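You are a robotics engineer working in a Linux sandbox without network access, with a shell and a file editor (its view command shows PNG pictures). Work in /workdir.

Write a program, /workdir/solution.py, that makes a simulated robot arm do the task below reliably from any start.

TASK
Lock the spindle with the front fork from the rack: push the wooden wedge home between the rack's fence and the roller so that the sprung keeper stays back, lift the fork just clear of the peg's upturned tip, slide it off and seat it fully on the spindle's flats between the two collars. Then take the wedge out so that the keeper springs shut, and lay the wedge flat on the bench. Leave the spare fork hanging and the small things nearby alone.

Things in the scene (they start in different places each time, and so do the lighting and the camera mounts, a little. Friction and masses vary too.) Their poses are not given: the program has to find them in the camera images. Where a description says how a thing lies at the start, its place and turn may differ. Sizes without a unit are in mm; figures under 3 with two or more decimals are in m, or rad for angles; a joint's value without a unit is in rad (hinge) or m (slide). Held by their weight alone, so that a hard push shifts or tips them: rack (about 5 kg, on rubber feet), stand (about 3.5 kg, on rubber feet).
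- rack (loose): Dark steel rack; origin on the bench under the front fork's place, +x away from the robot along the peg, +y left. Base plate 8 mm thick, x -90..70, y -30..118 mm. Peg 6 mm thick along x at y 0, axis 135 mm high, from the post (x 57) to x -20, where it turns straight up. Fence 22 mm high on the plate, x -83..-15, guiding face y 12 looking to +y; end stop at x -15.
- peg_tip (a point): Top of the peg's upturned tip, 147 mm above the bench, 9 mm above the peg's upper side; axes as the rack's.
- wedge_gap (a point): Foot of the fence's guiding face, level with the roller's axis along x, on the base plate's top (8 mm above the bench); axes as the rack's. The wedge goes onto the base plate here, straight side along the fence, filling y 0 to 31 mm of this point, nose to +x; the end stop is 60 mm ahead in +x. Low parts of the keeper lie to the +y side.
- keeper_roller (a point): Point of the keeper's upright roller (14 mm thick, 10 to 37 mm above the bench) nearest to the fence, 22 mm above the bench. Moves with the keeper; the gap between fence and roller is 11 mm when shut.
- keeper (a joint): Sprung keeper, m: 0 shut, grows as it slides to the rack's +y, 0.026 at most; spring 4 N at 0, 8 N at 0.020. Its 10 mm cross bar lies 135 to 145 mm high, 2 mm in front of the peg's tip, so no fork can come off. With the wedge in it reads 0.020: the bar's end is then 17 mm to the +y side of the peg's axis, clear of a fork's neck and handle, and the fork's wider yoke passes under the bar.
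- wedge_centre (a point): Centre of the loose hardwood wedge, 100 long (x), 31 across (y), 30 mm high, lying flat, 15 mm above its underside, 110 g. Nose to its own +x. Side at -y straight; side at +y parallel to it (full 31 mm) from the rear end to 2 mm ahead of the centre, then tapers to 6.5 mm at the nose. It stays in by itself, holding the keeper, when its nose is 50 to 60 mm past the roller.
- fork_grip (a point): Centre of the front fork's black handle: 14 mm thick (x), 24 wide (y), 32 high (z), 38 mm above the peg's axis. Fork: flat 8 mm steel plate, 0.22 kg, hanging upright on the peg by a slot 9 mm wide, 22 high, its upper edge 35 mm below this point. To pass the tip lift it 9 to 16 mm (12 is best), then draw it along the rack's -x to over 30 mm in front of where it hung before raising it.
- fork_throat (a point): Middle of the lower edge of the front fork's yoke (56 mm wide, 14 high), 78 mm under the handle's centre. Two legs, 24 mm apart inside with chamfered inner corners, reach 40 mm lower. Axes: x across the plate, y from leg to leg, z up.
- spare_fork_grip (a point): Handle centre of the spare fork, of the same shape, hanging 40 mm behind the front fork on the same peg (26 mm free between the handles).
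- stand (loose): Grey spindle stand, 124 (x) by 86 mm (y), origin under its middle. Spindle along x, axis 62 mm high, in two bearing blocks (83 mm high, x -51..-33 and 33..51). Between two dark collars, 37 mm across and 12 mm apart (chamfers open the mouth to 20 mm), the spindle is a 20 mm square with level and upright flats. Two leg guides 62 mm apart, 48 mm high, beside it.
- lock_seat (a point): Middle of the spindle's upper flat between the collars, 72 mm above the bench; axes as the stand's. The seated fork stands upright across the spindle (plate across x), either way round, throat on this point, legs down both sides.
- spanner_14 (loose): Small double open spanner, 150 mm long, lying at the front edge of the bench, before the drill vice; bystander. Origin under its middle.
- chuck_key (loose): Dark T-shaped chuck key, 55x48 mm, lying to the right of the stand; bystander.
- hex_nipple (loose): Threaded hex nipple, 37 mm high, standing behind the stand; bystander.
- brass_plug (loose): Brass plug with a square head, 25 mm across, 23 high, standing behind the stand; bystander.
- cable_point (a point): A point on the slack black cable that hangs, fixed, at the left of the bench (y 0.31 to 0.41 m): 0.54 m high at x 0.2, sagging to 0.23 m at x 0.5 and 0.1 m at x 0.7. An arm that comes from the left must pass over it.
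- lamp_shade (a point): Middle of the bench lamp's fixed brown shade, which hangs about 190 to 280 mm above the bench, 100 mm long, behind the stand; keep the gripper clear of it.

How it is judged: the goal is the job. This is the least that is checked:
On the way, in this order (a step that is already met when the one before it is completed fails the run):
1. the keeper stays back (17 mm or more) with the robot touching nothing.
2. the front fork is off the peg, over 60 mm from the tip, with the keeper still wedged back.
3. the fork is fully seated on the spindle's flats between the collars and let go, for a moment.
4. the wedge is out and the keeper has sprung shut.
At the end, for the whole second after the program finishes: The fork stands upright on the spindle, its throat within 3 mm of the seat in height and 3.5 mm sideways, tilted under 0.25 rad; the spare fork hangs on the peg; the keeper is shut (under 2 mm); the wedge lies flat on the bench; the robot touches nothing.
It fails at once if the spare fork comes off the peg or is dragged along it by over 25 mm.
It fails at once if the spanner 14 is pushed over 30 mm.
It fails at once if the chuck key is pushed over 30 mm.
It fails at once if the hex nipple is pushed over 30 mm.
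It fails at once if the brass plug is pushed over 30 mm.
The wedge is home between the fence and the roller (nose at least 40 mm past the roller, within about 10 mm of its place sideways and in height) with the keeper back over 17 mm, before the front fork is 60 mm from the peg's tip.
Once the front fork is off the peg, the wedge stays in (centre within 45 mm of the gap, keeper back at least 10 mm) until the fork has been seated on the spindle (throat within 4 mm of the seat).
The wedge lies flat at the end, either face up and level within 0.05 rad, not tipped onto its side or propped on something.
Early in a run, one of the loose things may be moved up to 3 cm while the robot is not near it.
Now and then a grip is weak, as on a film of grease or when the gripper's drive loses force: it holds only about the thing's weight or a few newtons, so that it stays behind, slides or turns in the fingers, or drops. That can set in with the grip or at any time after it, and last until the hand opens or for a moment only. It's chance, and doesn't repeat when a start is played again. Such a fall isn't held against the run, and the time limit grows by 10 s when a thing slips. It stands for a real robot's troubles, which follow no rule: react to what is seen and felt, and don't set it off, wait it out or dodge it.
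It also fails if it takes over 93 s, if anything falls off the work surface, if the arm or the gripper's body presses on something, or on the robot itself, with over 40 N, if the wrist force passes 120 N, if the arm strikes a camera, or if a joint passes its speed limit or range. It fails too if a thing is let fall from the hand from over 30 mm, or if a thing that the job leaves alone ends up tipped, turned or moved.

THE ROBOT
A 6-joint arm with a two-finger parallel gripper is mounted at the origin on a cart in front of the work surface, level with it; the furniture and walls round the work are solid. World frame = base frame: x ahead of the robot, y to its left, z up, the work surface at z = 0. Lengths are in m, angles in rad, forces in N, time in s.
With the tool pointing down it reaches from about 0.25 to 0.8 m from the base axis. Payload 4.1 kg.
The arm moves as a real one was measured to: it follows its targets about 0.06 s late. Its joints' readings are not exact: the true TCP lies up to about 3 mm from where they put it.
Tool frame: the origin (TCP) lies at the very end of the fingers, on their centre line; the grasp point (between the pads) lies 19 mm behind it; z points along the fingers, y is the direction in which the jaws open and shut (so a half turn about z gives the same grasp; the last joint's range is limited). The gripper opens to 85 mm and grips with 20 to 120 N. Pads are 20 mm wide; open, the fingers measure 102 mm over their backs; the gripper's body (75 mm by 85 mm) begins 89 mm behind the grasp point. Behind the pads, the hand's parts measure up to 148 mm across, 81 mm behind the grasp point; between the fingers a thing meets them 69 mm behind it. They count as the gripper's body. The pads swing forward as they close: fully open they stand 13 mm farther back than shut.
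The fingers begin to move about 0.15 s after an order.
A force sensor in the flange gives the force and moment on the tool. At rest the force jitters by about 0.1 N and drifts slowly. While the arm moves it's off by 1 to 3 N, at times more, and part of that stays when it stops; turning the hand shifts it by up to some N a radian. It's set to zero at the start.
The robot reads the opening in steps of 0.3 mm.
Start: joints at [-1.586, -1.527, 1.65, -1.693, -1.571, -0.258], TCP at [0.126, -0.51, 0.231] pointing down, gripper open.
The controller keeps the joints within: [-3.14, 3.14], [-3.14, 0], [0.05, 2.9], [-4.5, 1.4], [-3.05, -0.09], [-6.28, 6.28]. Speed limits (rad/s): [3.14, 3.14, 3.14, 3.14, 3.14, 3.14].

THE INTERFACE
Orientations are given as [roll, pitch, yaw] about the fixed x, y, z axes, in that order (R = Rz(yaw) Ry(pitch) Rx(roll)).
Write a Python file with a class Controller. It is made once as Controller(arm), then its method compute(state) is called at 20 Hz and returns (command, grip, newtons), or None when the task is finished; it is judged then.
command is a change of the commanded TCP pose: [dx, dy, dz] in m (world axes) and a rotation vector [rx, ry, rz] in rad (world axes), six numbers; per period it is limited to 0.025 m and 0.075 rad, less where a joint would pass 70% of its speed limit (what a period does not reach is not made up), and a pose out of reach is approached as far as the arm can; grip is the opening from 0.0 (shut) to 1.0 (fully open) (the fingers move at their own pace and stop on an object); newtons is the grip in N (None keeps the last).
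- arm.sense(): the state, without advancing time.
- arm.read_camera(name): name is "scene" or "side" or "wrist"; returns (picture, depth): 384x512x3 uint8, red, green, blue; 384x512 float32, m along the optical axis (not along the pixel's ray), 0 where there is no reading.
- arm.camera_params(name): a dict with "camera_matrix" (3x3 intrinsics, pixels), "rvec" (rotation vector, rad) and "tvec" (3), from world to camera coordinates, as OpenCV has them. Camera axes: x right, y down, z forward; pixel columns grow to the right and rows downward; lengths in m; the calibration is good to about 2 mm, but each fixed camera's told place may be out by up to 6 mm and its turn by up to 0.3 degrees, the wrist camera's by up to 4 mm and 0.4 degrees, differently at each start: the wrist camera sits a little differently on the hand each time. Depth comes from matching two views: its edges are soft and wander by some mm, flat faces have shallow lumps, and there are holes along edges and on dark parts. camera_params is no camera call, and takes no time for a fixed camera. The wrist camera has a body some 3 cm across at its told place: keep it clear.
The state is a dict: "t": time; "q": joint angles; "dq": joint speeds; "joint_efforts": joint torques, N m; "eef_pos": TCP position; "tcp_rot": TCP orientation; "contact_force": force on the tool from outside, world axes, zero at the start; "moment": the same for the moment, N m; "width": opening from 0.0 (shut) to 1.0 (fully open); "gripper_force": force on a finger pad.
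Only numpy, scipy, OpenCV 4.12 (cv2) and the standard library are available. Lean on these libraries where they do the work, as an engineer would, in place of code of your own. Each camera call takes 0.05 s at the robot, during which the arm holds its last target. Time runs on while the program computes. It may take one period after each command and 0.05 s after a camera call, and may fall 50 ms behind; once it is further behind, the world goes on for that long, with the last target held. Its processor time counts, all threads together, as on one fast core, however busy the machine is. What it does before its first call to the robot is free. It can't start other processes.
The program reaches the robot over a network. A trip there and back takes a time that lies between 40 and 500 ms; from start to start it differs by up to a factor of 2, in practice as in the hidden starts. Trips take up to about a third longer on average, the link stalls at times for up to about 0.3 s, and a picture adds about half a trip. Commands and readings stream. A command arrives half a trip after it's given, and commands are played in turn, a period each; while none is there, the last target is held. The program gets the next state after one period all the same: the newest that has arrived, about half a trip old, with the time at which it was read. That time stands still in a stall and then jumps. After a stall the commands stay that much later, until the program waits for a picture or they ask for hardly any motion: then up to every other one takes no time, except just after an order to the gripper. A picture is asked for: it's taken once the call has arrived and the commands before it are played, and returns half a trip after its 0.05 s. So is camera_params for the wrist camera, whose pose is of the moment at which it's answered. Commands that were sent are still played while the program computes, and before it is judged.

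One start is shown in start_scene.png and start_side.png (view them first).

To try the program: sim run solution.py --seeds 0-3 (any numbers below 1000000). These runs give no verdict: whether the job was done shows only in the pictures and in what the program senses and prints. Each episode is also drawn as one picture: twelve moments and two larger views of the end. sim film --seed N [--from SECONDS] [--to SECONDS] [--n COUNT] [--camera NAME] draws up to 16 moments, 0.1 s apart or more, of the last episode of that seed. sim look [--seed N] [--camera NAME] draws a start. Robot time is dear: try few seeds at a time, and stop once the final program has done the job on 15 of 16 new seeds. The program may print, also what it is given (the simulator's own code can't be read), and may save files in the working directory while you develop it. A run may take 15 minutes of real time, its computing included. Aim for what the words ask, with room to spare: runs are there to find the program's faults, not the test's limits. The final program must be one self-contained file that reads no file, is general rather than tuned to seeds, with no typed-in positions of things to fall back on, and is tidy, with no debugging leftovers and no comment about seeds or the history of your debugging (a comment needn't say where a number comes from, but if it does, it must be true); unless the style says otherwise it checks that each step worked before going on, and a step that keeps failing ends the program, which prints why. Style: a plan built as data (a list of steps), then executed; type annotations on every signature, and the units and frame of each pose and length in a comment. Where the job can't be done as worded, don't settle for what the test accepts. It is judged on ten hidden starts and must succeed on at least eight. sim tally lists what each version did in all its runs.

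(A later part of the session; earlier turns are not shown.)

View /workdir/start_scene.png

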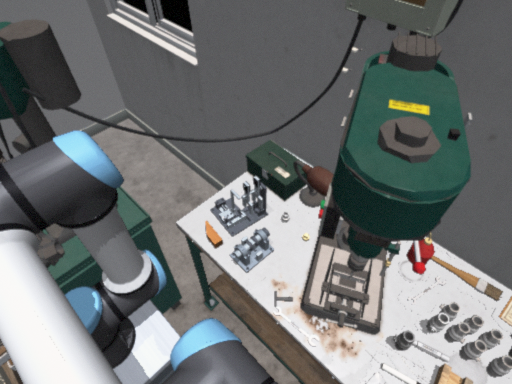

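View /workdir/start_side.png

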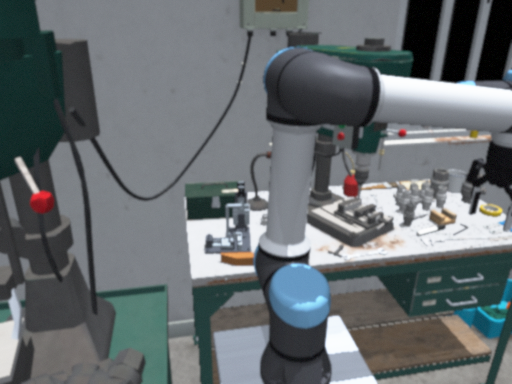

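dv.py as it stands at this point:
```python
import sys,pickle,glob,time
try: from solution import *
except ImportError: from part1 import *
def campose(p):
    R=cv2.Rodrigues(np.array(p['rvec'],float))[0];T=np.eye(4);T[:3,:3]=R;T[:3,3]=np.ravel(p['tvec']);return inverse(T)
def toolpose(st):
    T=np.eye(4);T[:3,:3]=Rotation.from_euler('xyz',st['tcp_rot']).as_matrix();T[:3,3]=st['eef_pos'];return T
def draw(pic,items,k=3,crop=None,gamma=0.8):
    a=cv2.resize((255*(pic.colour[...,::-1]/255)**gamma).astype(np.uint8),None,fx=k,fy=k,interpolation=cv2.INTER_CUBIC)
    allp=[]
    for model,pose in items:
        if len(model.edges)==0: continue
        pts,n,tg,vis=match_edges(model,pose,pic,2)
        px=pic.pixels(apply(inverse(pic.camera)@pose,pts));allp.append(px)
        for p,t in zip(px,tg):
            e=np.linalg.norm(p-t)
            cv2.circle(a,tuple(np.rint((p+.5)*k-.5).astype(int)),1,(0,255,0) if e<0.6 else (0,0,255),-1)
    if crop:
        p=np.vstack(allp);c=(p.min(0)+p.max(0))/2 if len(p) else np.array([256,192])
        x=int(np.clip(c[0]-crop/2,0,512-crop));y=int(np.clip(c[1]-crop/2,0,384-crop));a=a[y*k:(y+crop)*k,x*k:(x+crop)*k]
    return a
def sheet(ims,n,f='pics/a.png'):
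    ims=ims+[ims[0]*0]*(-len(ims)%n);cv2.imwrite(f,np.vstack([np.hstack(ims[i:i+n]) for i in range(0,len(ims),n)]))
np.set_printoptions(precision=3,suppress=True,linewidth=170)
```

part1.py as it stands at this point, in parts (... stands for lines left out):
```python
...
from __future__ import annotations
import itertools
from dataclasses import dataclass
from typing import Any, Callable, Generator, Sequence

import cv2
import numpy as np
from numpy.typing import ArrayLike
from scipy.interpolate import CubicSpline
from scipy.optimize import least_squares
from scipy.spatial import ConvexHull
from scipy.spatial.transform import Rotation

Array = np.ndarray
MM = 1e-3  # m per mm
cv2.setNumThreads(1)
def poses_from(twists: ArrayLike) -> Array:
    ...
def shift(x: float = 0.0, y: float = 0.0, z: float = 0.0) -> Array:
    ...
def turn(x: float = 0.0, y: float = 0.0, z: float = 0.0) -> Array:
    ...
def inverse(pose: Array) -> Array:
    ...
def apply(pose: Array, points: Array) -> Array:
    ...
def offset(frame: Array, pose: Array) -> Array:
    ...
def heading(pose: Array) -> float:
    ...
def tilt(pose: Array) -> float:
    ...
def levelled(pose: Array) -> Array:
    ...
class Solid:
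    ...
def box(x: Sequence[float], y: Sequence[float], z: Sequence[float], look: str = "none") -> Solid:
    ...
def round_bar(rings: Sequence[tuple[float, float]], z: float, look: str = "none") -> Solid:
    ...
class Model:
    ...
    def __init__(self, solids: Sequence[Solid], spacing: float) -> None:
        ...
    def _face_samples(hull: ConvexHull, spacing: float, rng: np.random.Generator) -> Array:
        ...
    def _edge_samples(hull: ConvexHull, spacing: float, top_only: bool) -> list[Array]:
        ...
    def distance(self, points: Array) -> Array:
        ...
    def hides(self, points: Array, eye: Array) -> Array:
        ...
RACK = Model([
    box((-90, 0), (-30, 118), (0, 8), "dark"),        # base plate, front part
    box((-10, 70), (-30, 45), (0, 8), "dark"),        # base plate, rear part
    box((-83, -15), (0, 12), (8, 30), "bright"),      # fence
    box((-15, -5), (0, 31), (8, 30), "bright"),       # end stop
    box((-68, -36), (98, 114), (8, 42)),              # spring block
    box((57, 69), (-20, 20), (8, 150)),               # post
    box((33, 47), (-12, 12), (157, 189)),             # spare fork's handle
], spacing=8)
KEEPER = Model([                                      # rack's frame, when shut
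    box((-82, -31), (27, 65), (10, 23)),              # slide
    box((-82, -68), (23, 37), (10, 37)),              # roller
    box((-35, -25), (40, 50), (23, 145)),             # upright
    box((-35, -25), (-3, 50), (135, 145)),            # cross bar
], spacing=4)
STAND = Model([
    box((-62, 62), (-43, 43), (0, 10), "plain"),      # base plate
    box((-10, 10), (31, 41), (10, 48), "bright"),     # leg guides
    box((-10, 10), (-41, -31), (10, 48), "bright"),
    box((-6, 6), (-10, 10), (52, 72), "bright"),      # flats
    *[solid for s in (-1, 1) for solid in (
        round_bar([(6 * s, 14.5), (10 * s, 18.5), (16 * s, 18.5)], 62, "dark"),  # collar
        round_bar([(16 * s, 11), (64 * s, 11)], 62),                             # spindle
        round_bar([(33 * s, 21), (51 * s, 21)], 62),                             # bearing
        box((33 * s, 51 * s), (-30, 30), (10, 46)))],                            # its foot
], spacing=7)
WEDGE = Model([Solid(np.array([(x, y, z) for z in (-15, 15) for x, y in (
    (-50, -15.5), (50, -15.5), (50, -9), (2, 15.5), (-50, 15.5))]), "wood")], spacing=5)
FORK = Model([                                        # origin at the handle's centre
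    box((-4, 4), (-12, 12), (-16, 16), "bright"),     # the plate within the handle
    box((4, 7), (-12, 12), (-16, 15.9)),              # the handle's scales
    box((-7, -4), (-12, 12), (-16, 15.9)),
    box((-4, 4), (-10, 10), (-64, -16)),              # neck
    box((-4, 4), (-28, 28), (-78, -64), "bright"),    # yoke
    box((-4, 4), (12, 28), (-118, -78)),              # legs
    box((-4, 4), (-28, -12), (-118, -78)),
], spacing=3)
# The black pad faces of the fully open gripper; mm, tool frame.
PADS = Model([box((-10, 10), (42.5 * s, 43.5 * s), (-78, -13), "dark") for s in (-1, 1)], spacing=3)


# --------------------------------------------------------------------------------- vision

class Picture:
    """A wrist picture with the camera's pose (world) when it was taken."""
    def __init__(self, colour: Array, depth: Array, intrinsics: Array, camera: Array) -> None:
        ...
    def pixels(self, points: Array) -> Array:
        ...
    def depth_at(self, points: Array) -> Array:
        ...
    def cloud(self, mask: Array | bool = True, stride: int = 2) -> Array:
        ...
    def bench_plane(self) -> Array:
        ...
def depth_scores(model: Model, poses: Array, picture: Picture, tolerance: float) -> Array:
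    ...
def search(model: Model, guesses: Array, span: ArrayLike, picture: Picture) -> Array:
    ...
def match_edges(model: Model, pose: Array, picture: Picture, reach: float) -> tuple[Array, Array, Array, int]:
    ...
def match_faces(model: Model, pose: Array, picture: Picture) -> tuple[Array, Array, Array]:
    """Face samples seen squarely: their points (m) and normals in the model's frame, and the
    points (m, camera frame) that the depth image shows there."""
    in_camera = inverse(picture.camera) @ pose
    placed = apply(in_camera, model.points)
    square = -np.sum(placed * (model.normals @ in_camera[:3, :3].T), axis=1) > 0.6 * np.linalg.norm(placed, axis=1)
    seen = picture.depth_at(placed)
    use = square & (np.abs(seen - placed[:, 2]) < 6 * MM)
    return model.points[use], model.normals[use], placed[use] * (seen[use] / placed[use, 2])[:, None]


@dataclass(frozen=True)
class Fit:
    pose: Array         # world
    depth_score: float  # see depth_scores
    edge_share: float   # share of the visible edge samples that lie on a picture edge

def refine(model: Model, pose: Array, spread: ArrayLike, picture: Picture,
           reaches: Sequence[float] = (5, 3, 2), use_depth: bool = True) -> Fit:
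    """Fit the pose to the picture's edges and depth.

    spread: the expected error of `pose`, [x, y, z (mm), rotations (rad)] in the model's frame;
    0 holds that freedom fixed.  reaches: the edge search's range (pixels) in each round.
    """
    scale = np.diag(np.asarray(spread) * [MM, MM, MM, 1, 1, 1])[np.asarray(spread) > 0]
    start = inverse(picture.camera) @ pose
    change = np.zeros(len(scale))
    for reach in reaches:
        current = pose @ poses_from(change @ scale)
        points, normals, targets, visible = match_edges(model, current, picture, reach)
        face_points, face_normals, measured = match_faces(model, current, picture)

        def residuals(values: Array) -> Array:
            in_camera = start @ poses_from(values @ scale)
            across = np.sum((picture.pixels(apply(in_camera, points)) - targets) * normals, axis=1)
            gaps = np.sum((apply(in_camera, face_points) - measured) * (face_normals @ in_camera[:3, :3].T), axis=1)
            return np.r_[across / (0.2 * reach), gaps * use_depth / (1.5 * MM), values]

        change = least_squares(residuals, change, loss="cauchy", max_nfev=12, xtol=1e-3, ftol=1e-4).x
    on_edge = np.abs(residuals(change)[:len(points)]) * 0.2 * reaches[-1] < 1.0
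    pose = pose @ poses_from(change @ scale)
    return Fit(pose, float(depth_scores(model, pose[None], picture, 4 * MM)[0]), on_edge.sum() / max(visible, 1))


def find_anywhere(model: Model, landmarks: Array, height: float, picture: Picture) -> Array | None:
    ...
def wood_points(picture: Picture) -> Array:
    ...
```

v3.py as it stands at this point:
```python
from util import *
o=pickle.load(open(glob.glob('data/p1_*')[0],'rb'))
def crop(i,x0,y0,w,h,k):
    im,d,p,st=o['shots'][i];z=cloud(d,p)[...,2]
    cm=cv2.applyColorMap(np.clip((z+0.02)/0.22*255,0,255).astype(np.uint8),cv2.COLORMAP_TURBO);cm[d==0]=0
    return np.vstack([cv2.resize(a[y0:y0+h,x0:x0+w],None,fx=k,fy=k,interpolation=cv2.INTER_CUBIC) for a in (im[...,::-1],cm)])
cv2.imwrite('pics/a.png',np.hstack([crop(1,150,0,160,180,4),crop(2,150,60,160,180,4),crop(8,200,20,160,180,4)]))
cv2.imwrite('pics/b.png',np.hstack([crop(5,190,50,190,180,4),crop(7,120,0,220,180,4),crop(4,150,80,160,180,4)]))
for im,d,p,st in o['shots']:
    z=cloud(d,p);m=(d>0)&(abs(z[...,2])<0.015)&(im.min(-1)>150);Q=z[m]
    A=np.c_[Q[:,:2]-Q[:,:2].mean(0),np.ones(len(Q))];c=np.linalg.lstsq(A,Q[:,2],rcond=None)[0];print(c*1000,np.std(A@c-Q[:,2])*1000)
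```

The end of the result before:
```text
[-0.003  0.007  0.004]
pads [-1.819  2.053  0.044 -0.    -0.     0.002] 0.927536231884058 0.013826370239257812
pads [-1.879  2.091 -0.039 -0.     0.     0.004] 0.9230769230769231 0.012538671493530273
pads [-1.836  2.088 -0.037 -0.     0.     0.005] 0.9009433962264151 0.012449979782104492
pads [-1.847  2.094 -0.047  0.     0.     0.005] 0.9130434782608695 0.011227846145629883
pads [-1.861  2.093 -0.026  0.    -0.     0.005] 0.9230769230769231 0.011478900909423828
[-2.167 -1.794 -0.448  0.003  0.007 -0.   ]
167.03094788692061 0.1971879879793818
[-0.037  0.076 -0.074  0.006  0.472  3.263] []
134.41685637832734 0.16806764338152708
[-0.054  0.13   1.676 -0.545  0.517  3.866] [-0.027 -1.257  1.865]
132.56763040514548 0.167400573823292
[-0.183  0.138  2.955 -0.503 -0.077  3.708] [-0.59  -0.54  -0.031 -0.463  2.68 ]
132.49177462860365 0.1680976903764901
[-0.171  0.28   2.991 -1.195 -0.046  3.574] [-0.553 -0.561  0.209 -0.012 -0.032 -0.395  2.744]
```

```bash
cd /workdir; python3 - <<'E'
s=open('part1.py').read()
s=s.replace("(-78, -13), \"dark\")","(-76, -14), \"dark\")").replace("from scipy.interpolate import CubicSpline\n","")
s=s.replace('''    edge_share: float   # share of the visible edge samples that lie on a picture edge
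''','''    edge_count: int     # edge samples that lie on an edge in the picture
    edge_share: float   # ... as a share of the visible ones
''').replace('''    return Fit(pose, float(depth_scores(model, pose[None], picture, 4 * MM)[0]), on_edge.sum() / max(visible, 1))
''','''    score = float(depth_scores(model, pose[None], picture, 4 * MM)[0])
    return Fit(pose, score, int(on_edge.sum()), on_edge.sum() / max(visible, 1))


def track(model: Model, guess: Array, span: ArrayLike, spread: ArrayLike, picture: Picture) -> Fit | None:
    """Find a thing at its guessed pose or within `span` of it (see search and refine);
    None if the picture does not bear it out."""
    fits = [refine(model, start, spread, picture) for start in (guess, search(model, guess, span, picture))]
    fits = [fit for fit in fits if fit.depth_score > 0.1 and fit.edge_count >= 25 and fit.edge_share > 0.45]
    return max(fits, key=lambda fit: fit.depth_score * fit.edge_share, default=None)
''')
open('part1.py','w').write(s)
E
cat > part2.py <<'E'


def keeper_travel(rack: Array, picture: Picture) -> float:
    """How far (mm) the keeper stands back."""
    travels = np.arange(-4, 28.1, 0.5)
    scores = depth_scores(KEEPER, rack @ np.array([shift(y=y) for y in travels]), picture, 5 * MM)
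    return float(np.average(travels, weights=(scores - scores.max() + 0.05).clip(0)))


# ---------------------------------------------------------------------------------- robot

Command = tuple[Array, float, float]   # pose change (m, rad; world), opening (0..1), grip (N)
Action = Generator[Command, None, Any]

PERIOD = 0.05         # s
FULL_OPENING = 85.0   # mm
GRIP_FORCE = 40.0     # N; a blocked thing slides in the pads before the wrist is overloaded
HAND_DOWN = turn(x=np.pi)  # the tool's frame in the frame of a thing gripped from above


class StepFailed(Exception):
    """A step did not have its effect; the text says what was seen or felt."""


class Robot:
    """Motions, the gripper and the wrist camera, as generators of one command per period."""

    def __init__(self, arm: Any) -> None:
        self.arm = arm
        self.state = arm.sense()
        self.target = self.tool()         # commanded tool pose, world
        self.opening = FULL_OPENING       # mm, commanded
        self.held_width: float | None = None  # mm, while something is gripped
        told = arm.camera_params("wrist")
        self.intrinsics = np.array(told["camera_matrix"])
        camera = inverse(poses_from(np.r_[np.ravel(told["tvec"]), np.ravel(told["rvec"])]))
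        self.mount = inverse(self.tool()) @ camera  # camera pose in the tool's frame
        self.depth_scale = 1.0
        self.bench_z = 0.0                # m, world: the bench as the joint readings place it
        self.bench_ranges: list[tuple[float, float]] = []  # m: camera z (world), unscaled range

    def tool(self) -> Array:
        """The tool's pose (world) as last read."""
        pose = np.eye(4)
        pose[:3, :3] = Rotation.from_euler("xyz", self.state["tcp_rot"]).as_matrix()
        pose[:3, 3] = self.state["eef_pos"]
        return pose

    def width(self) -> float:
        """The opening (mm) as last read."""
        return self.state["width"] * FULL_OPENING

    def step_to(self, pose: Array) -> Action:
        """One period that moves the target to `pose` (world); fails if the gripped thing is gone."""
        spin = Rotation.from_matrix(pose[:3, :3] @ self.target[:3, :3].T).as_rotvec()
        change = np.r_[pose[:3, 3] - self.target[:3, 3], spin]
        self.target = pose
        yield change, self.opening / FULL_OPENING, GRIP_FORCE
        if self.held_width is not None and self.width() < self.held_width - 6:
            self.held_width = None
            raise StepFailed("the thing slipped out of the fingers")

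    def pause(self, seconds: float) -> Action:
        for _ in range(round(seconds / PERIOD)):
            yield from self.step_to(self.target)

    def move(self, *waypoints: Array, speed: float = 0.25, force_limit: float = np.inf) -> Action:
        """Move through tool poses (world) at `speed` (m/s), rounding the corners a little.

        If the force changes by over force_limit (N), go back to where that was felt and fail.
        """
        spin_rate, ramp = 1.1, 5  # rad/s; periods to reach full speed
        start = self.target
        knots = np.array([np.r_[pose[:3, 3], Rotation.from_matrix(pose[:3, :3] @ start[:3, :3].T).as_rotvec()]
                          for pose in (start, *waypoints)])
        legs = np.diff(knots, axis=0)
        times = np.r_[0, np.cumsum(np.maximum(np.linalg.norm(legs[:, :3], axis=1) / speed,
                                              np.linalg.norm(legs[:, 3:], axis=1) / spin_rate) + 1e-6)]
        ticks = np.arange(2 - ramp, np.ceil(times[-1] / PERIOD) + ramp) * PERIOD
        path = poses_from(np.transpose([np.convolve(np.interp(ticks, times, column), np.ones(ramp) / ramp, "valid")
                                        for column in knots.T]))
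        path[:, :3, :3] = path[:, :3, :3] @ start[:3, :3]
        before = self.state["contact_force"].copy()
        for pose in path:
            yield from self.step_to(pose)
            yield from self.guard(before, force_limit)
        if np.isfinite(force_limit):
            yield from self.settle()
            yield from self.guard(before, force_limit)

    def guard(self, before: Array, force_limit: float) -> Action:
        force = np.linalg.norm(self.state["contact_force"] - before)
        if force > force_limit:
            yield from self.move(self.tool(), speed=0.1)
            raise StepFailed(f"the way is blocked ({force:.0f} N)")

    def settle(self) -> Action:
        """Wait until the readings, which arrive late, show the arm at rest at its target."""
        for _ in range(30):
            near = np.linalg.norm(offset(self.target, self.tool())[:3]) < 1.0
            if near and np.abs(self.state["dq"]).max() < 0.015:
                return
            yield from self.step_to(self.target)

    def open_to(self, opening: float) -> Action:
        """Open the fingers to `opening` (mm) and wait for them."""
        self.opening, self.held_width = opening, None
        for _ in range(50):
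            if abs(self.width() - opening) < 4:
                return
            yield from self.step_to(self.target)
        raise StepFailed("the fingers do not open")

    def grip(self, width: float) -> Action:
        """Close the fingers on a thing `width` (mm) wide."""
        self.opening = 0.0
        readings = {self.state["t"]: self.width()}
        for _ in range(50):
            yield from self.step_to(self.target)
            readings[self.state["t"]] = self.width()
            widths = list(readings.values())
            if len(widths) > 3 and widths[-1] < widths[0] - 3 and np.ptp(widths[-3:]) < 0.4:
                break
        if abs(self.width() - width) > 3:
            raise StepFailed(f"the fingers closed to {self.width():.0f} mm, not {width:.0f} mm")
        self.held_width = self.width()

    def look(self) -> Action:
        """Come to rest and return a wrist Picture."""
        yield from self.pause(0.2)
        colour, depth = self.arm.read_camera("wrist")
        self.state = self.arm.sense()
        yield from self.settle()
        return Picture(colour, depth * self.depth_scale, self.intrinsics, self.tool() @ self.mount)

    def calibrate_mount(self, picture: Picture) -> None:
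        """Correct the camera's mount, and the picture: its tilt from the bench, which is level,
        and its place and twist from the pads of the fully open gripper."""
        tool = picture.camera @ inverse(self.mount)
        slope_x, slope_y, _ = picture.bench_plane()
        picture.camera[:3, :3] = turn(-slope_y, slope_x)[:3, :3] @ picture.camera[:3, :3]
        pads = refine(PADS, tool, (4, 4, 4, 0, 0, 0.01), picture, (10, 7, 4, 2, 2), use_depth=False)
        if pads.edge_share < 0.6:
            raise StepFailed("the pads cannot be made out")
        self.mount = inverse(pads.pose) @ picture.camera
        picture.camera = tool @ self.mount

    def calibrate_depth(self, picture: Picture) -> None:
        """Correct the depth's scale, and the picture, from the bench's range at the heights
        seen so far: camera z = scale * range + bench z, with the bench near z = 0."""
        camera_z = picture.camera[2, 3]
        self.bench_ranges.append((camera_z, (camera_z - picture.bench_plane()[2]) / self.depth_scale))
        heights, ranges = np.transpose(self.bench_ranges)
        terms = np.vstack([np.c_[ranges, np.ones(len(ranges))], [0, 0.08]])
        scale, self.bench_z = np.linalg.lstsq(terms, np.r_[heights, 0], rcond=None)[0]
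        picture.depth = picture.depth * (scale / self.depth_scale)
        self.depth_scale = scale


# ------------------------------------------------------------------------------------ job

# Tool poses (world) that pass in front of the drill press and overlook the work area.
APPROACH = shift(310, -200, 300) @ turn(z=-0.5) @ HAND_DOWN
OVERLOOK = shift(440, -20, 310) @ HAND_DOWN
TRAVEL_Z = 215.0  # mm, world: fingertips above everything on the rack and the stand

WEDGE_GRASP = shift(-38, 0, -8)   # TCP in the wedge's frame: the rear, which stays outside the rack
WEDGE_WIDTH, WEDGE_OPENING = 31.0, 50.0  # mm
# The wedge's centre in the rack's frame, 1 mm off the fence and 2 mm over the plate ...
WEDGE_READY = shift(-146, 28.5, 25)   # ... with its nose 6 mm before the plate
WEDGE_PUSHED = shift(-66.5, 28.5, 25)  # ... with its nose 1.5 mm before the end stop
WEDGE_HOME = shift(-66.5, 27.5, 23)   # ... and at rest there

FORK_GRASP = shift(0, 0, -19)     # TCP in the fork's frame
FORK_WIDTH, FORK_OPENING = 24.0, 50.0  # mm
FORK_HUNG = shift(0, 0, 173)      # the handle's centre in the rack's frame
FORK_LIFT = 12.0                  # mm, to pass the peg's tip
FORK_DRAWN_X = -55.0              # mm, rack's frame: past the tip and the keeper's bar
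FORK_CARRY_Z = 228.0              # mm above the bench: the legs pass over the stand
FORK_SEATED = shift(0, 0, 150)    # the handle's centre in the stand's frame

# Spans and spreads (see search and refine): [x, y, z (mm), rotations (rad)], thing's frame.
STANDING_SPAN, STANDING_SPREAD = (35, 35, 0, 0, 0, 0.1), (3, 3, 2, 0, 0, 0.03)
HELD_SPREAD = (3, 1, 3, 0, 0.05, 0.005)


class Job:
    """What is known of the scene, and the actions that the plan is made of."""

    rack: Array   # poses in the world, set by survey
    stand: Array
    wedge: Array
    fork: Array
    in_hand: Array  # pose of the gripped thing in the tool's frame

    def __init__(self, robot: Robot) -> None:
        self.robot = robot

    # ---- helpers

    def carry(self, *poses: Array, speed: float, force_limit: float = np.inf) -> Action:
        """Move the gripped thing through poses (world)."""
        yield from self.robot.move(*[pose @ inverse(self.in_hand) for pose in poses],
                                   speed=speed, force_limit=force_limit)

    def held_pose(self) -> Array:
        return self.robot.target @ self.in_hand

    def at_height(self, pose: Array, z: float) -> Array:
        """The pose (world) moved to z (mm) above the bench."""
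        return shift(z=z + (self.robot.bench_z - pose[2, 3]) / MM) @ pose

    def look(self, *needed: str) -> Action:
        """Take a Picture and follow the rack and the stand in it; the needed ones must show."""
        picture = yield from self.robot.look()
        for name, model in (("rack", RACK), ("stand", STAND)):
            fit = track(model, getattr(self, name), STANDING_SPAN, STANDING_SPREAD, picture)
            if fit is not None and (name in needed or fit.edge_share > 0.7):
                setattr(self, name, fit.pose)
            elif name in needed:
                raise StepFailed(f"the {name} cannot be made out")
        return picture

    def see_held(self, model: Model, span: ArrayLike, picture: Picture) -> Array:
        """Update where the gripped thing sits; return how it moved in the fingers (see offset)."""
        tool = picture.camera @ inverse(self.robot.mount)
        fit = track(model, tool @ self.in_hand, span, HELD_SPREAD, picture)
        if fit is None:
            raise StepFailed("the thing in the fingers cannot be made out")
        moved = offset(tool @ self.in_hand, fit.pose)
        self.in_hand = inverse(tool) @ fit.pose
        return moved

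    def travel(self, goal: Array) -> Action:
        """Take the empty hand to a tool pose (world), over the top unless it is close by."""
        here = self.robot.target
        close = np.linalg.norm(goal[:2, 3] - here[:2, 3]) < 45 * MM
        z = (max(here[2, 3], goal[2, 3]) - self.robot.bench_z) / MM
        z = z if close else max(z, TRAVEL_Z)
        yield from self.robot.move(self.at_height(here, z), self.at_height(goal, z), goal, speed=0.3)

    def clearance(self, points: Array) -> float:
        """Least distance (mm) of points (m, world) from the rack, its keeper and the stand."""
        return min(model.distance(apply(inverse(pose), points)).min()
                   for model, pose in ((RACK, self.rack), (KEEPER, self.rack), (STAND, self.stand))) / MM

    # ---- survey

    def go_to_overlook(self) -> Action:
        yield from self.robot.move(APPROACH, OVERLOOK, speed=0.35)

    def survey(self) -> Action:
        picture = yield from self.robot.look()
        self.robot.calibrate_mount(picture)
        self.robot.calibrate_depth(picture)
        cloud, bench = picture.cloud(), self.robot.bench_z
        for name, model, landmarks, z in (
                ("rack", RACK, cloud[np.abs(cloud[:, 2] - 145 * MM) < 10 * MM], bench),
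                ("stand", STAND, cloud[np.abs(cloud[:, 2] - 76 * MM) < 6 * MM], bench),
                ("wedge", WEDGE, wood_points(picture), bench + 15 * MM)):
            rough = find_anywhere(model, landmarks, z, picture)
            fit = None if rough is None else track(model, rough, (8, 8, 0, 0, 0, 0.1), STANDING_SPREAD, picture)
            if fit is None or fit.edge_share < 0.6:
                raise StepFailed(f"the {name} cannot be found")
            setattr(self, name, fit.pose)
        if self.stand[0, 0] < 0:  # the stand is symmetric: take its +x away from the robot
            self.stand = self.stand @ turn(z=np.pi)
        self.fork = self.rack @ FORK_HUNG

    # ---- wedge

    def see_wedge(self, picture: Picture) -> None:
        """Find the wedge lying free: where it was last, or wherever its colour shows."""
        span, spread = (30, 30, 6, 0.05, 0.15, 0.2), (3, 3, 2, 0.02, 0.03, 0.03)
        guesses = [self.wedge, find_anywhere(WEDGE, wood_points(picture), self.robot.bench_z + 17 * MM, picture)]
        fits = [track(WEDGE, guess, span, spread, picture) for guess in guesses if guess is not None]
        fits = [fit for fit in fits if fit is not None and fit.edge_share > 0.6]
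        if not fits:
            raise StepFailed("the wedge cannot be made out")
        self.wedge = max(fits, key=lambda fit: fit.depth_score * fit.edge_share).pose

    def wedge_grasp(self) -> Array:
        """The tool pose (world) for gripping the wedge where it lies."""
        return levelled(self.wedge @ WEDGE_GRASP) @ HAND_DOWN

    def grasp_wedge(self) -> Action:
        robot = self.robot
        robot.opening = WEDGE_OPENING
        yield from self.travel(self.at_height(self.wedge_grasp(), 105))
        picture = yield from self.look()
        robot.calibrate_depth(picture)
        self.see_wedge(picture)
        grasp = self.wedge_grasp()
        yield from self.travel(shift(z=35) @ grasp)
        yield from robot.move(grasp, speed=0.07, force_limit=15)
        self.in_hand = inverse(grasp) @ self.wedge
        yield from robot.grip(WEDGE_WIDTH)

    def wedge_path(self, goal: Array) -> list[Array]:
        """Wedge poses (world) that lead low over the bench to `goal`, round the rack and the stand."""
        start = self.at_height(levelled(self.held_pose()), 27)
        outline = np.vstack([WEDGE.points[::6], apply(WEDGE_GRASP, box((-12, 12), (-28, 28), (0, 60)).corners * MM)])
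        swing = offset(start, goal)[5]

        def path(bulge: Array) -> list[Array]:
            return [poses_from([*(start[:3, 3] * (1 - u) + goal[:3, 3] * u + bulge * np.sin(np.pi * u)),
                                0, 0, heading(start) + swing * u]) for u in np.linspace(0, 1, 9)]

        def merit(bulge: Array) -> float:
            gap = self.clearance(np.vstack([apply(pose, outline) for pose in path(bulge)[1:-1]]))
            return min(gap, 12) - 0.1 * np.linalg.norm(bulge) / MM

        bulges = [self.rack[:3, :3] @ [x, y, 0] * MM for x in (0, -12, -25) for y in (0, 20, 40)]
        return path(max(bulges, key=merit))

    def bring_wedge(self) -> Action:
        path = self.wedge_path(self.rack @ WEDGE_READY)
        yield from self.carry(path[0], speed=0.08)
        yield from self.carry(*path[1:], speed=0.12)
        picture = yield from self.look("rack")
        moved = self.see_held(WEDGE, (30, 0, 12, 0, 0.4, 0), picture)
        if np.linalg.norm(moved[:3]) > 5 or abs(moved[4]) > 0.08:
            raise StepFailed("the wedge has slipped in the fingers")

    def push_wedge(self) -> Action:
        yield from self.carry(self.rack @ WEDGE_READY, speed=0.08)
        yield from self.carry(self.rack @ WEDGE_PUSHED, speed=0.045, force_limit=30)
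        picture = yield from self.look("rack")
        self.see_held(WEDGE, (55, 0, 8, 0, 0.2, 0), picture)
        error = offset(self.rack @ WEDGE_HOME, self.held_pose())
        if error[0] < -5 or abs(error[2]) > 6 or abs(error[4]) > 0.1:
            raise StepFailed(f"the wedge has slipped and is {-error[0]:.0f} mm short of home")
        yield from self.carry(self.rack @ WEDGE_PUSHED @ shift(z=-1.5), speed=0.03)
        yield from self.robot.open_to(WEDGE_OPENING)
        self.wedge = self.rack @ WEDGE_HOME

    def check_keeper_back(self) -> Action:
        yield from self.travel(self.rack @ shift(-60, 10, TRAVEL_Z) @ HAND_DOWN)
        picture = yield from self.look("rack")
        travel = keeper_travel(self.rack, picture)
        if travel < 17:
            raise StepFailed(f"the keeper is only {travel:.0f} mm back")

    def draw_wedge(self) -> Action:
        """Draw the wedge straight out until its nose is clear of the rack's plate."""
        x, y, z = offset(self.rack, self.held_pose())[:3]
        if x > offset(np.eye(4), WEDGE_READY)[0] + 2 and abs(y - 28) < 20:
            lifted = shift(z=max(25 - z, 0)) @ self.held_pose()
            yield from self.carry(lifted, speed=0.03)
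            yield from self.carry(shift(*(self.rack[:3, 0] * (-150 - x))) @ lifted, speed=0.06, force_limit=30)

    def lay_wedge(self) -> Action:
        picture = yield from self.look()
        self.see_held(WEDGE, (40, 0, 12, 0, 0.4, 0), picture)
        yield from self.draw_wedge()
        flat = self.at_height(levelled(self.held_pose()), 15.5)
        yield from self.carry(shift(z=8) @ flat, flat, speed=0.04)
        self.wedge = flat
        yield from self.robot.open_to(WEDGE_OPENING)

    def drop_wedge_attempt(self) -> Action:
        """After a failure: get the wedge, if still held, onto the bench, and open the hand."""
        if self.robot.held_width is not None:
            self.wedge = self.held_pose()
            yield from self.draw_wedge()
            yield from self.lay_wedge()
        yield from self.robot.open_to(WEDGE_OPENING)

    def check_wedge_out(self) -> Action:
        yield from self.travel(self.at_height(self.wedge_grasp(), 120))
        yield from self.robot.move(self.rack @ shift(-130, 28, 150) @ HAND_DOWN)
        picture = yield from self.look("rack")
        self.see_wedge(picture)
        travel = keeper_travel(self.rack, picture)
        if travel > 4:
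            raise StepFailed(f"the keeper is still {travel:.0f} mm back")
        if tilt(self.wedge) > 0.04 or self.wedge[2, 3] - self.robot.bench_z > 18 * MM:
            raise StepFailed("the wedge does not lie flat on the bench")

    # ---- fork

    def see_fork(self, picture: Picture) -> None:
        fit = track(FORK, self.fork, (12, 5, 4, 0.1, 0.15, 0.15), (3, 2, 2, 0.04, 0.04, 0.04), picture)
        if fit is None:
            raise StepFailed("the fork cannot be made out")
        self.fork = fit.pose

    def grasp_fork(self) -> Action:
        robot = self.robot
        robot.opening = FORK_OPENING
        self.fork = self.rack @ FORK_HUNG
        yield from self.travel(self.rack @ shift(-60, 10, TRAVEL_Z) @ HAND_DOWN)
        picture = yield from self.look("rack")
        self.see_fork(picture)
        hung = self.rack @ shift(x=offset(self.rack, self.fork)[0]) @ FORK_HUNG
        grasp = hung @ FORK_GRASP @ HAND_DOWN
        yield from robot.move(shift(z=55) @ grasp)
        yield from robot.move(grasp, speed=0.08, force_limit=15)
        self.in_hand = inverse(grasp) @ hung
        yield from robot.grip(FORK_WIDTH)

    def lift_fork(self) -> Action:
        yield from self.carry(shift(z=FORK_LIFT) @ self.held_pose(), speed=0.04)
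        picture = yield from self.look()
        moved = self.see_held(FORK, (10, 0, 16, 0, 0.2, 0), picture)
        if np.linalg.norm(moved[:3]) > 3.5 or abs(moved[4]) > 0.1:
            raise StepFailed("the fork has slipped in the fingers")

    def slide_fork_off(self) -> Action:
        yield from self.carry(shift(*(self.rack[:3, 0] * FORK_DRAWN_X)) @ self.held_pose(), speed=0.05, force_limit=10)

    def bring_fork(self) -> Action:
        yield from self.carry(self.rack @ shift(FORK_DRAWN_X, 0, FORK_CARRY_Z - 10),
                              self.rack @ shift(FORK_DRAWN_X, -45, FORK_CARRY_Z),
                              self.stand @ shift(z=FORK_CARRY_Z), speed=0.16)
        picture = yield from self.look("stand")
        self.see_held(FORK, (12, 0, 28, 0, 0.4, 0), picture)

    def seat_fork(self) -> Action:
        seated = self.stand @ FORK_SEATED
        yield from self.carry(shift(z=55) @ seated, speed=0.1)
        yield from self.carry(shift(z=0.3) @ seated, speed=0.045, force_limit=15)
        self.fork = seated
        yield from self.robot.open_to(FORK_OPENING)

    def check_fork_seated(self) -> Action:
        yield from self.travel(self.stand @ shift(-30, 0, TRAVEL_Z) @ HAND_DOWN)
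        picture = yield from self.look("stand")
        self.see_fork(picture)
        error = offset(self.stand @ FORK_SEATED @ shift(z=-78), self.fork @ shift(z=-78))
        if abs(error[2]) > 2.5 or np.abs(error[:2]).max() > 3.5 or tilt(self.fork) > 0.22:
            raise StepFailed(f"the fork's throat is {np.round(error[:3], 1)} mm off the seat")

    def open_hand(self) -> Action:
        yield from self.robot.open_to(FORK_OPENING)


# ----------------------------------------------------------------------------------- plan

@dataclass(frozen=True)
class Step:
    name: str
    action: Callable[[Job], Action]                 # raises StepFailed unless it worked
    resume: str                                     # the step to go on from after a failure ...
    undo: Callable[[Job], Action] | None = None     # ... once this has been done


PLAN = [
    Step("go to the overlook", Job.go_to_overlook, "go to the overlook"),
    Step("survey", Job.survey, "survey"),
    Step("grasp the wedge", Job.grasp_wedge, "grasp the wedge", Job.drop_wedge_attempt),
    Step("bring the wedge to the gap", Job.bring_wedge, "grasp the wedge", Job.drop_wedge_attempt),
    Step("push the wedge home", Job.push_wedge, "grasp the wedge", Job.drop_wedge_attempt),
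    Step("check the keeper is back", Job.check_keeper_back, "grasp the wedge"),
    Step("grasp the fork", Job.grasp_fork, "grasp the fork", Job.open_hand),
    Step("lift the fork", Job.lift_fork, "grasp the fork", Job.open_hand),
    Step("slide the fork off", Job.slide_fork_off, "grasp the fork", Job.open_hand),
    Step("bring the fork to the stand", Job.bring_fork, "grasp the fork", Job.open_hand),
    Step("seat the fork", Job.seat_fork, "grasp the fork", Job.open_hand),
    Step("check the fork is seated", Job.check_fork_seated, "check the fork is seated"),
    Step("grasp the wedge again", Job.grasp_wedge, "grasp the wedge again", Job.open_hand),
    Step("draw the wedge out", Job.draw_wedge, "grasp the wedge again", Job.open_hand),
    Step("lay the wedge down", Job.lay_wedge, "grasp the wedge again", Job.open_hand),
    Step("check the wedge is out", Job.check_wedge_out, "grasp the wedge again"),
]
MAX_FAILURES = 3  # of any one step


class Controller:
    """Executes PLAN."""

    def __init__(self, arm: Any) -> None:
        self.robot = Robot(arm)
        self.commands = self.execute(Job(self.robot))

    def compute(self, state: dict[str, Any]) -> Command | None:
        self.robot.state = state
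        return next(self.commands, None)

    def execute(self, job: Job) -> Action:
        names = [step.name for step in PLAN]
        failures = dict.fromkeys(names, 0)
        index = 0
        while index < len(PLAN):
            step = PLAN[index]
            try:
                yield from step.action(job)
                index += 1
            except StepFailed as failure:
                failures[step.name] += 1
                print(f"{self.robot.state['t']:.1f} s: '{step.name}' failed: {failure}")
                if failures[step.name] == MAX_FAILURES:
                    print(f"Giving up: '{step.name}' failed {MAX_FAILURES} times.")
                    return
                index = names.index(step.resume)
                yield from self.undo(step, job)
        print(f"{self.robot.state['t']:.1f} s: the spindle is locked and the wedge is on the bench.")

    def undo(self, step: Step, job: Job) -> Action:
        try:
            if step.undo is not None:
                yield from step.undo(job)
        except StepFailed as failure:
            print(f"{self.robot.state['t']:.1f} s: while undoing '{step.name}': {failure}")
E
cat > devtail.py <<'E'

# ======== dev instrumentation
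import pickle, os, time, dataclasses
np.set_printoptions(precision=2,suppress=True,linewidth=170)
_D=dict(pics=[],log=[],fits=[],step='',out=[])
_print=print
def print(*a):
    _D['out'].append(' '.join(map(str,a)));_print(*a)
def _dbg(*a): _D['out'].append(' '.join(map(str,a)))
_names={id(RACK):'RACK',id(STAND):'STAND',id(WEDGE):'WEDGE',id(FORK):'FORK'}
_look=Robot.look
def look(self):
    p=yield from _look(self)
    _D['pics'].append(dict(colour=p.colour.astype(np.uint8),pic=p,K=self.intrinsics,t=self.state['t'],step=_D['step'],tool=self.tool(),fits=[],raw=p.depth/self.depth_scale,mount=self.mount.copy()))
    _dbg('  look t=%.1f'%self.state['t'],'dev',offset(self.target,self.tool())[:3],'F',self.state['contact_force'],'w %.1f'%self.width(),'scale %.4f z %.1f'%(self.depth_scale,self.bench_z*1e3))
    return p
Robot.look=look
_track=track
def track(model,guess,span,spread,picture):
    f=_track(model,guess,span,spread,picture)
    n=_names[id(model)];_D['pics'][-1]['fits'].append((n,guess,None if f is None else f.pose,span,spread))
    _dbg('    ',n,None if f is None else '%s d %.2f n %d e %.2f'%(offset(guess,f.pose)*[1,1,1,57.3,57.3,57.3],f.depth_score,f.edge_count,f.edge_share))
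    return f
_kt=keeper_travel
def keeper_travel(r,p):
    k=_kt(r,p);_dbg('     keeper %.1f'%k);return k
def _wrap(st):
    def act(job):
        _D['step']=st.name;_D['job']=job;_dbg('%.1f %s'%(job.robot.state['t'],st.name))
        yield from st.action(job)
    return dataclasses.replace(st,action=act)
PLAN=[_wrap(s) for s in PLAN]
_C=Controller
class Controller(_C):
    def compute(self,state):
        try: c=_C.compute(self,state)
        except Exception:
            import traceback;print(traceback.format_exc());c=None
        if 'INJECT' in globals() and c is not None: c=INJECT(self,state,c)
        _D['log'].append((state,self.robot.target.copy(),_D['step'],self.robot.opening))
        if c is None or (state['t']>91 and not _D.get('late')):
            _D['late']=1
            out=dict(log=_D['log'],out=_D['out'],pics=[{**{k:v for k,v in p.items() if k!='pic'},'depth':p['pic'].depth,'camera':p['pic'].camera} for p in _D['pics']])
            j=_D['job'];out['poses']={k:getattr(j,k,None) for k in ('rack','stand','wedge','fork')}
            f='/workdir/data/r_%d_%d.pkl'%(time.time()%1e6,os.getpid());pickle.dump(out,open(f,'wb'));_print(f)
        return c
E
cat > mk.sh <<'E'
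cat part1.py part2.py > solution.py; cat solution.py devtail.py $1 > dev.py
E
cat > show.py <<'E'
from dv import *
import solution as S
f=sys.argv[1] if len(sys.argv)>1 and sys.argv[1]!='-' else sorted(glob.glob('data/r_*'))[-1]
if not f.endswith('pkl'): f=sorted(glob.glob('data/r_*%s*'%f))[-1]
o=pickle.load(open(f,'rb'));print('\n'.join(o['out']))
ims=[]
for p in o['pics']:
    pic=Picture(p['colour'],p['depth'],p['K'],p['camera'])
    a=draw(pic,[(getattr(S,n),q) for n,g,q,*_ in p['fits'] if q is not None],2)[:660,180:900].copy()
    cv2.putText(a,'%.1f %s'%(p['t'],p['step']),(5,650),0,.8,(0,255,255),2);ims.append(a)
sheet(ims[:20],4)
L=o['log'];t=np.array([l[0]['t'] for l in L]);F=np.array([l[0]['contact_force'] for l in L]);a=np.full((700,2000,3),255,np.uint8);T=t[-1]
def pl(y,c): cv2.polylines(a,[np.c_[t/T*2000,y].astype(np.int32)],False,c)
for v in range(-30,40,10): cv2.line(a,(0,300-v*8),(2000,300-v*8),(220,220,220));cv2.putText(a,str(v),(0,300-v*8),0,.4,(0,0,0))
for k,c in enumerate(((0,0,255),(0,160,0),(255,0,0))): pl(300-F[:,k]*8,c)
pl(690-np.array([l[0]['width'] for l in L])*170,(0,0,0));pl(690-np.array([l[0]['gripper_force'] for l in L])*2,(200,0,200))
for i in range(1,len(L)):
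    if L[i][2]!=L[i-1][2]: x=int(t[i]/T*2000);cv2.line(a,(x,0),(x,700),(150,150,150));cv2.putText(a,'%.0f '%t[i]+L[i][2][:18],(x,15+15*(i%5)),0,.4,(0,0,0))
cv2.imwrite('pics/b.png',a)
E
sh mk.sh; sim run dev.py --seeds 0; python3 show.py
```

```text
seed 0: ran (53.63 s, 2.3 s of it while the program computed)
  peaks (forces smoothed over 0.04 s; joint_speed as a share of its limit): {'wrist_N': 18.27, 'joint_speed': 0.4}
  printed:
    17.7 s: 'check the keeper is back' failed: the keeper is only 17 mm back
    51.9 s: the spindle is locked and the wedge is on the bench.
    /workdir/data/r_222055_1496.pkl
seed 0 drawn, picture: /workdir/pics/film_6_0.png
1 run
0.1 go to the overlook
2.0 survey
  look t=2.4 dev [ 0.   -0.02  0.  ] F [-6.48 -2.81 -0.79] w 85.0 scale 1.0000 z 0.0
     RACK [ 0.87  2.81 -0.06  0.    0.    0.89] d 0.38 n 160 e 0.90
     STAND [-2.07 -0.61  0.09  0.    0.    0.33] d 0.40 n 138 e 0.97
     WEDGE [ 3.23 -0.36 -0.55  0.    0.   -1.16] d 0.69 n 105 e 0.96
2.4 grasp the wedge
  look t=5.1 dev [-0.   -0.    0.01] F [-5.4  -8.78 -0.29] w 50.0 scale 1.0053 z -0.0
     RACK [-0.23  0.41 -0.53  0.    0.    0.05] d 0.46 n 143 e 0.92
     STAND [ 6.08 13.25 -0.11  0.    0.    0.69] d 0.16 n 37 e 0.86
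     WEDGE [-0.72  0.1  -0.71  1.46 -0.41 -0.57] d 0.78 n 110 e 0.99
     WEDGE [-1.08  1.46 -2.3   1.49 -0.49  0.  ] d 0.79 n 111 e 1.00
7.3 bring the wedge to the gap
  look t=9.6 dev [-0.07  0.01  0.06] F [-5.52 -2.37 -0.91] w 28.7 scale 1.0071 z -0.9
     RACK [ 0.17  0.56 -0.63  0.    0.   -0.13] d 0.13 n 64 e 0.89
     STAND None
     WEDGE [-0.24  0.45 -0.6   0.   -0.96  0.19] d 0.83 n 81 e 0.98
9.6 push the wedge home
  look t=15.4 dev [-0.81  0.56  0.5 ] F [-13.38  -6.61  -0.58] w 28.7 scale 1.0071 z -0.9
     RACK [-0.22 -0.2  -0.78  0.    0.   -0.03] d 0.23 n 133 e 0.90
     STAND None
     WEDGE [ 0.29 -0.11  0.04  0.    0.57  0.01] d 0.78 n 74 e 0.95
16.2 check the keeper is back
  look t=17.7 dev [0.01 0.02 0.02] F [-6.85 -2.55 -1.29] w 50.0 scale 1.0071 z -0.9
     RACK [ 0.61 -0.27  1.11  0.    0.    0.06] d 0.27 n 140 e 0.89
     STAND [ 0.98  1.11 -0.58  0.    0.   -0.87] d 0.53 n 109 e 0.92
     keeper 16.7
17.7 s: 'check the keeper is back' failed: the keeper is only 17 mm back
17.7 grasp the wedge
  look t=19.0 dev [-0.01  0.    0.03] F [-5.38 -2.76  0.03] w 50.0 scale 1.0071 z -0.9
     RACK [-0.4   0.2  -0.64  0.    0.   -0.  ] d 0.28 n 136 e 0.82
     STAND [-0.18 -0.64 -0.09  0.    0.    0.21] d 0.39 n 75 e 0.85
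     WEDGE [ 0.4   0.03  1.49  1.22 -0.08  0.33] d 0.76 n 76 e 0.96
     WEDGE [-32.91  11.98   6.43  -0.62  -0.05   8.86] d 0.75 n 84 e 0.99
21.0 bring the wedge to the gap
  look t=22.7 dev [-0.08  0.01  0.06] F [-5.02 -2.26 -1.21] w 28.4 scale 1.0074 z -1.0
     RACK [ 0.06  0.12 -0.12  0.    0.   -0.06] d 0.16 n 71 e 0.99
     STAND None
     WEDGE [-1.44 -0.03 -0.66  0.01  0.62  0.47] d 0.80 n 72 e 0.76
22.7 push the wedge home
  look t=28.7 dev [-0.85  0.7   0.55] F [-12.65  -7.13  -1.18] w 28.7 scale 1.0074 z -1.0
     RACK [ 0.07 -0.04  0.16  0.    0.   -0.03] d 0.23 n 126 e 0.87
     STAND None
     WEDGE [ 0.75 -0.27 -0.12  0.   -0.41 -0.04] d 0.83 n 61 e 0.98
29.5 check the keeper is back
  look t=31.0 dev [0.04 0.06 0.09] F [-6.45 -2.27  0.32] w 50.0 scale 1.0074 z -1.0
     RACK [ 0.17 -0.39  0.31  0.    0.    0.25] d 0.27 n 139 e 0.88
     STAND [ 0.25  0.49 -0.05  0.    0.   -0.07] d 0.53 n 111 e 0.93
     keeper 22.6
31.0 grasp the fork
  look t=31.7 dev [-0.  0. -0.] F [-6.   -1.91 -0.09] w 50.0 scale 1.0074 z -1.0
     RACK [ 0.06 -0.03 -0.01  0.    0.   -0.09] d 0.27 n 137 e 0.88
     STAND [-0.09 -0.1  -0.28  0.    0.   -0.2 ] d 0.54 n 111 e 0.93
     FORK [ 1.61  1.96  0.   -1.63 -0.01  0.69] d 0.17 n 61 e 0.84
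34.1 lift the fork
  look t=35.1 dev [-0.1   0.01  0.17] F [-5.16 -2.08 -2.87] w 21.8 scale 1.0074 z -1.0
     RACK [-0.   -0.23 -0.11  0.    0.    0.33] d 0.19 n 81 e 0.79
     STAND [-0.17 -0.34 -0.05  0.    0.   -0.03] d 0.52 n 108 e 0.89
     FORK [ 0.46 -1.58  0.42  0.    0.5   0.29] d 0.52 n 45 e 0.48
35.1 slide the fork off
36.8 bring the fork to the stand
  look t=39.0 dev [-0.09 -0.02  0.15] F [-5.22 -1.   -2.23] w 21.8 scale 1.0074 z -1.0
     RACK [-0.5  -0.29  0.24  0.    0.   -0.34] d 0.43 n 126 e 0.81
     STAND [-0.08  0.18  0.56  0.    0.    0.49] d 0.23 n 97 e 0.86
     FORK [-0.01 -0.04 -0.04 -0.    0.09  0.13] d 0.53 n 47 e 0.50
39.0 seat the fork
41.7 check the fork is seated
  look t=42.7 dev [-0.01  0.01 -0.02] F [-5.02 -2.06  0.22] w 50.0 scale 1.0074 z -1.0
     RACK [-0.06 -0.39  0.34  0.    0.   -0.04] d 0.41 n 149 e 0.87
     STAND [-0.05  0.09  0.19  0.    0.   -0.45] d 0.28 n 110 e 0.93
     FORK [ 0.22  0.15 -0.14  1.73 -0.07  0.05] d 0.27 n 77 e 0.81
42.7 grasp the wedge again
  look t=44.7 dev [-0.    0.    0.02] F [-5.7  -1.89  0.2 ] w 50.0 scale 1.0074 z -1.0
     RACK [ 0.23  1.23 -0.6   0.    0.    0.01] d 0.33 n 152 e 0.87
     STAND [ 0.12 -0.34 -0.28  0.    0.    0.2 ] d 0.37 n 72 e 0.84
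     WEDGE [ 0.52 -0.13  1.12  1.43  0.58  0.18] d 0.78 n 77 e 0.99
     WEDGE [-34.88  13.4    6.69   1.44   0.72   6.76] d 0.78 n 77 e 0.99
46.9 draw the wedge out
48.9 lay the wedge down
  look t=49.4 dev [-0.08  0.01  0.06] F [-5.36 -1.57 -0.9 ] w 28.4 scale 1.0074 z -1.1
     RACK [ 0.04  0.22 -0.1   0.    0.   -0.04] d 0.15 n 63 e 0.91
     STAND None
     WEDGE [-0.6   0.45 -0.78 -0.   -0.97  0.19] d 0.81 n 80 e 0.96
50.4 check the wedge is out
  look t=51.9 dev [0.02 0.01 0.03] F [-5.9  -2.34 -0.63] w 50.0 scale 1.0074 z -1.1
     RACK [-0.09 -0.22  0.14  0.    0.    0.09] d 0.46 n 157 e 0.91
     STAND [-0.21  0.25 -0.13  0.    0.    0.26] d 0.48 n 94 e 0.90
     WEDGE [-0.08 -0.7  -0.94  1.08 -0.26 -0.86] d 0.78 n 106 e 1.00
     WEDGE [ 0.26  0.8  -2.47  1.03 -0.42  0.73] d 0.78 n 106 e 1.00
     keeper 1.1
51.9 s: the spindle is locked and the wedge is on the bench.
```

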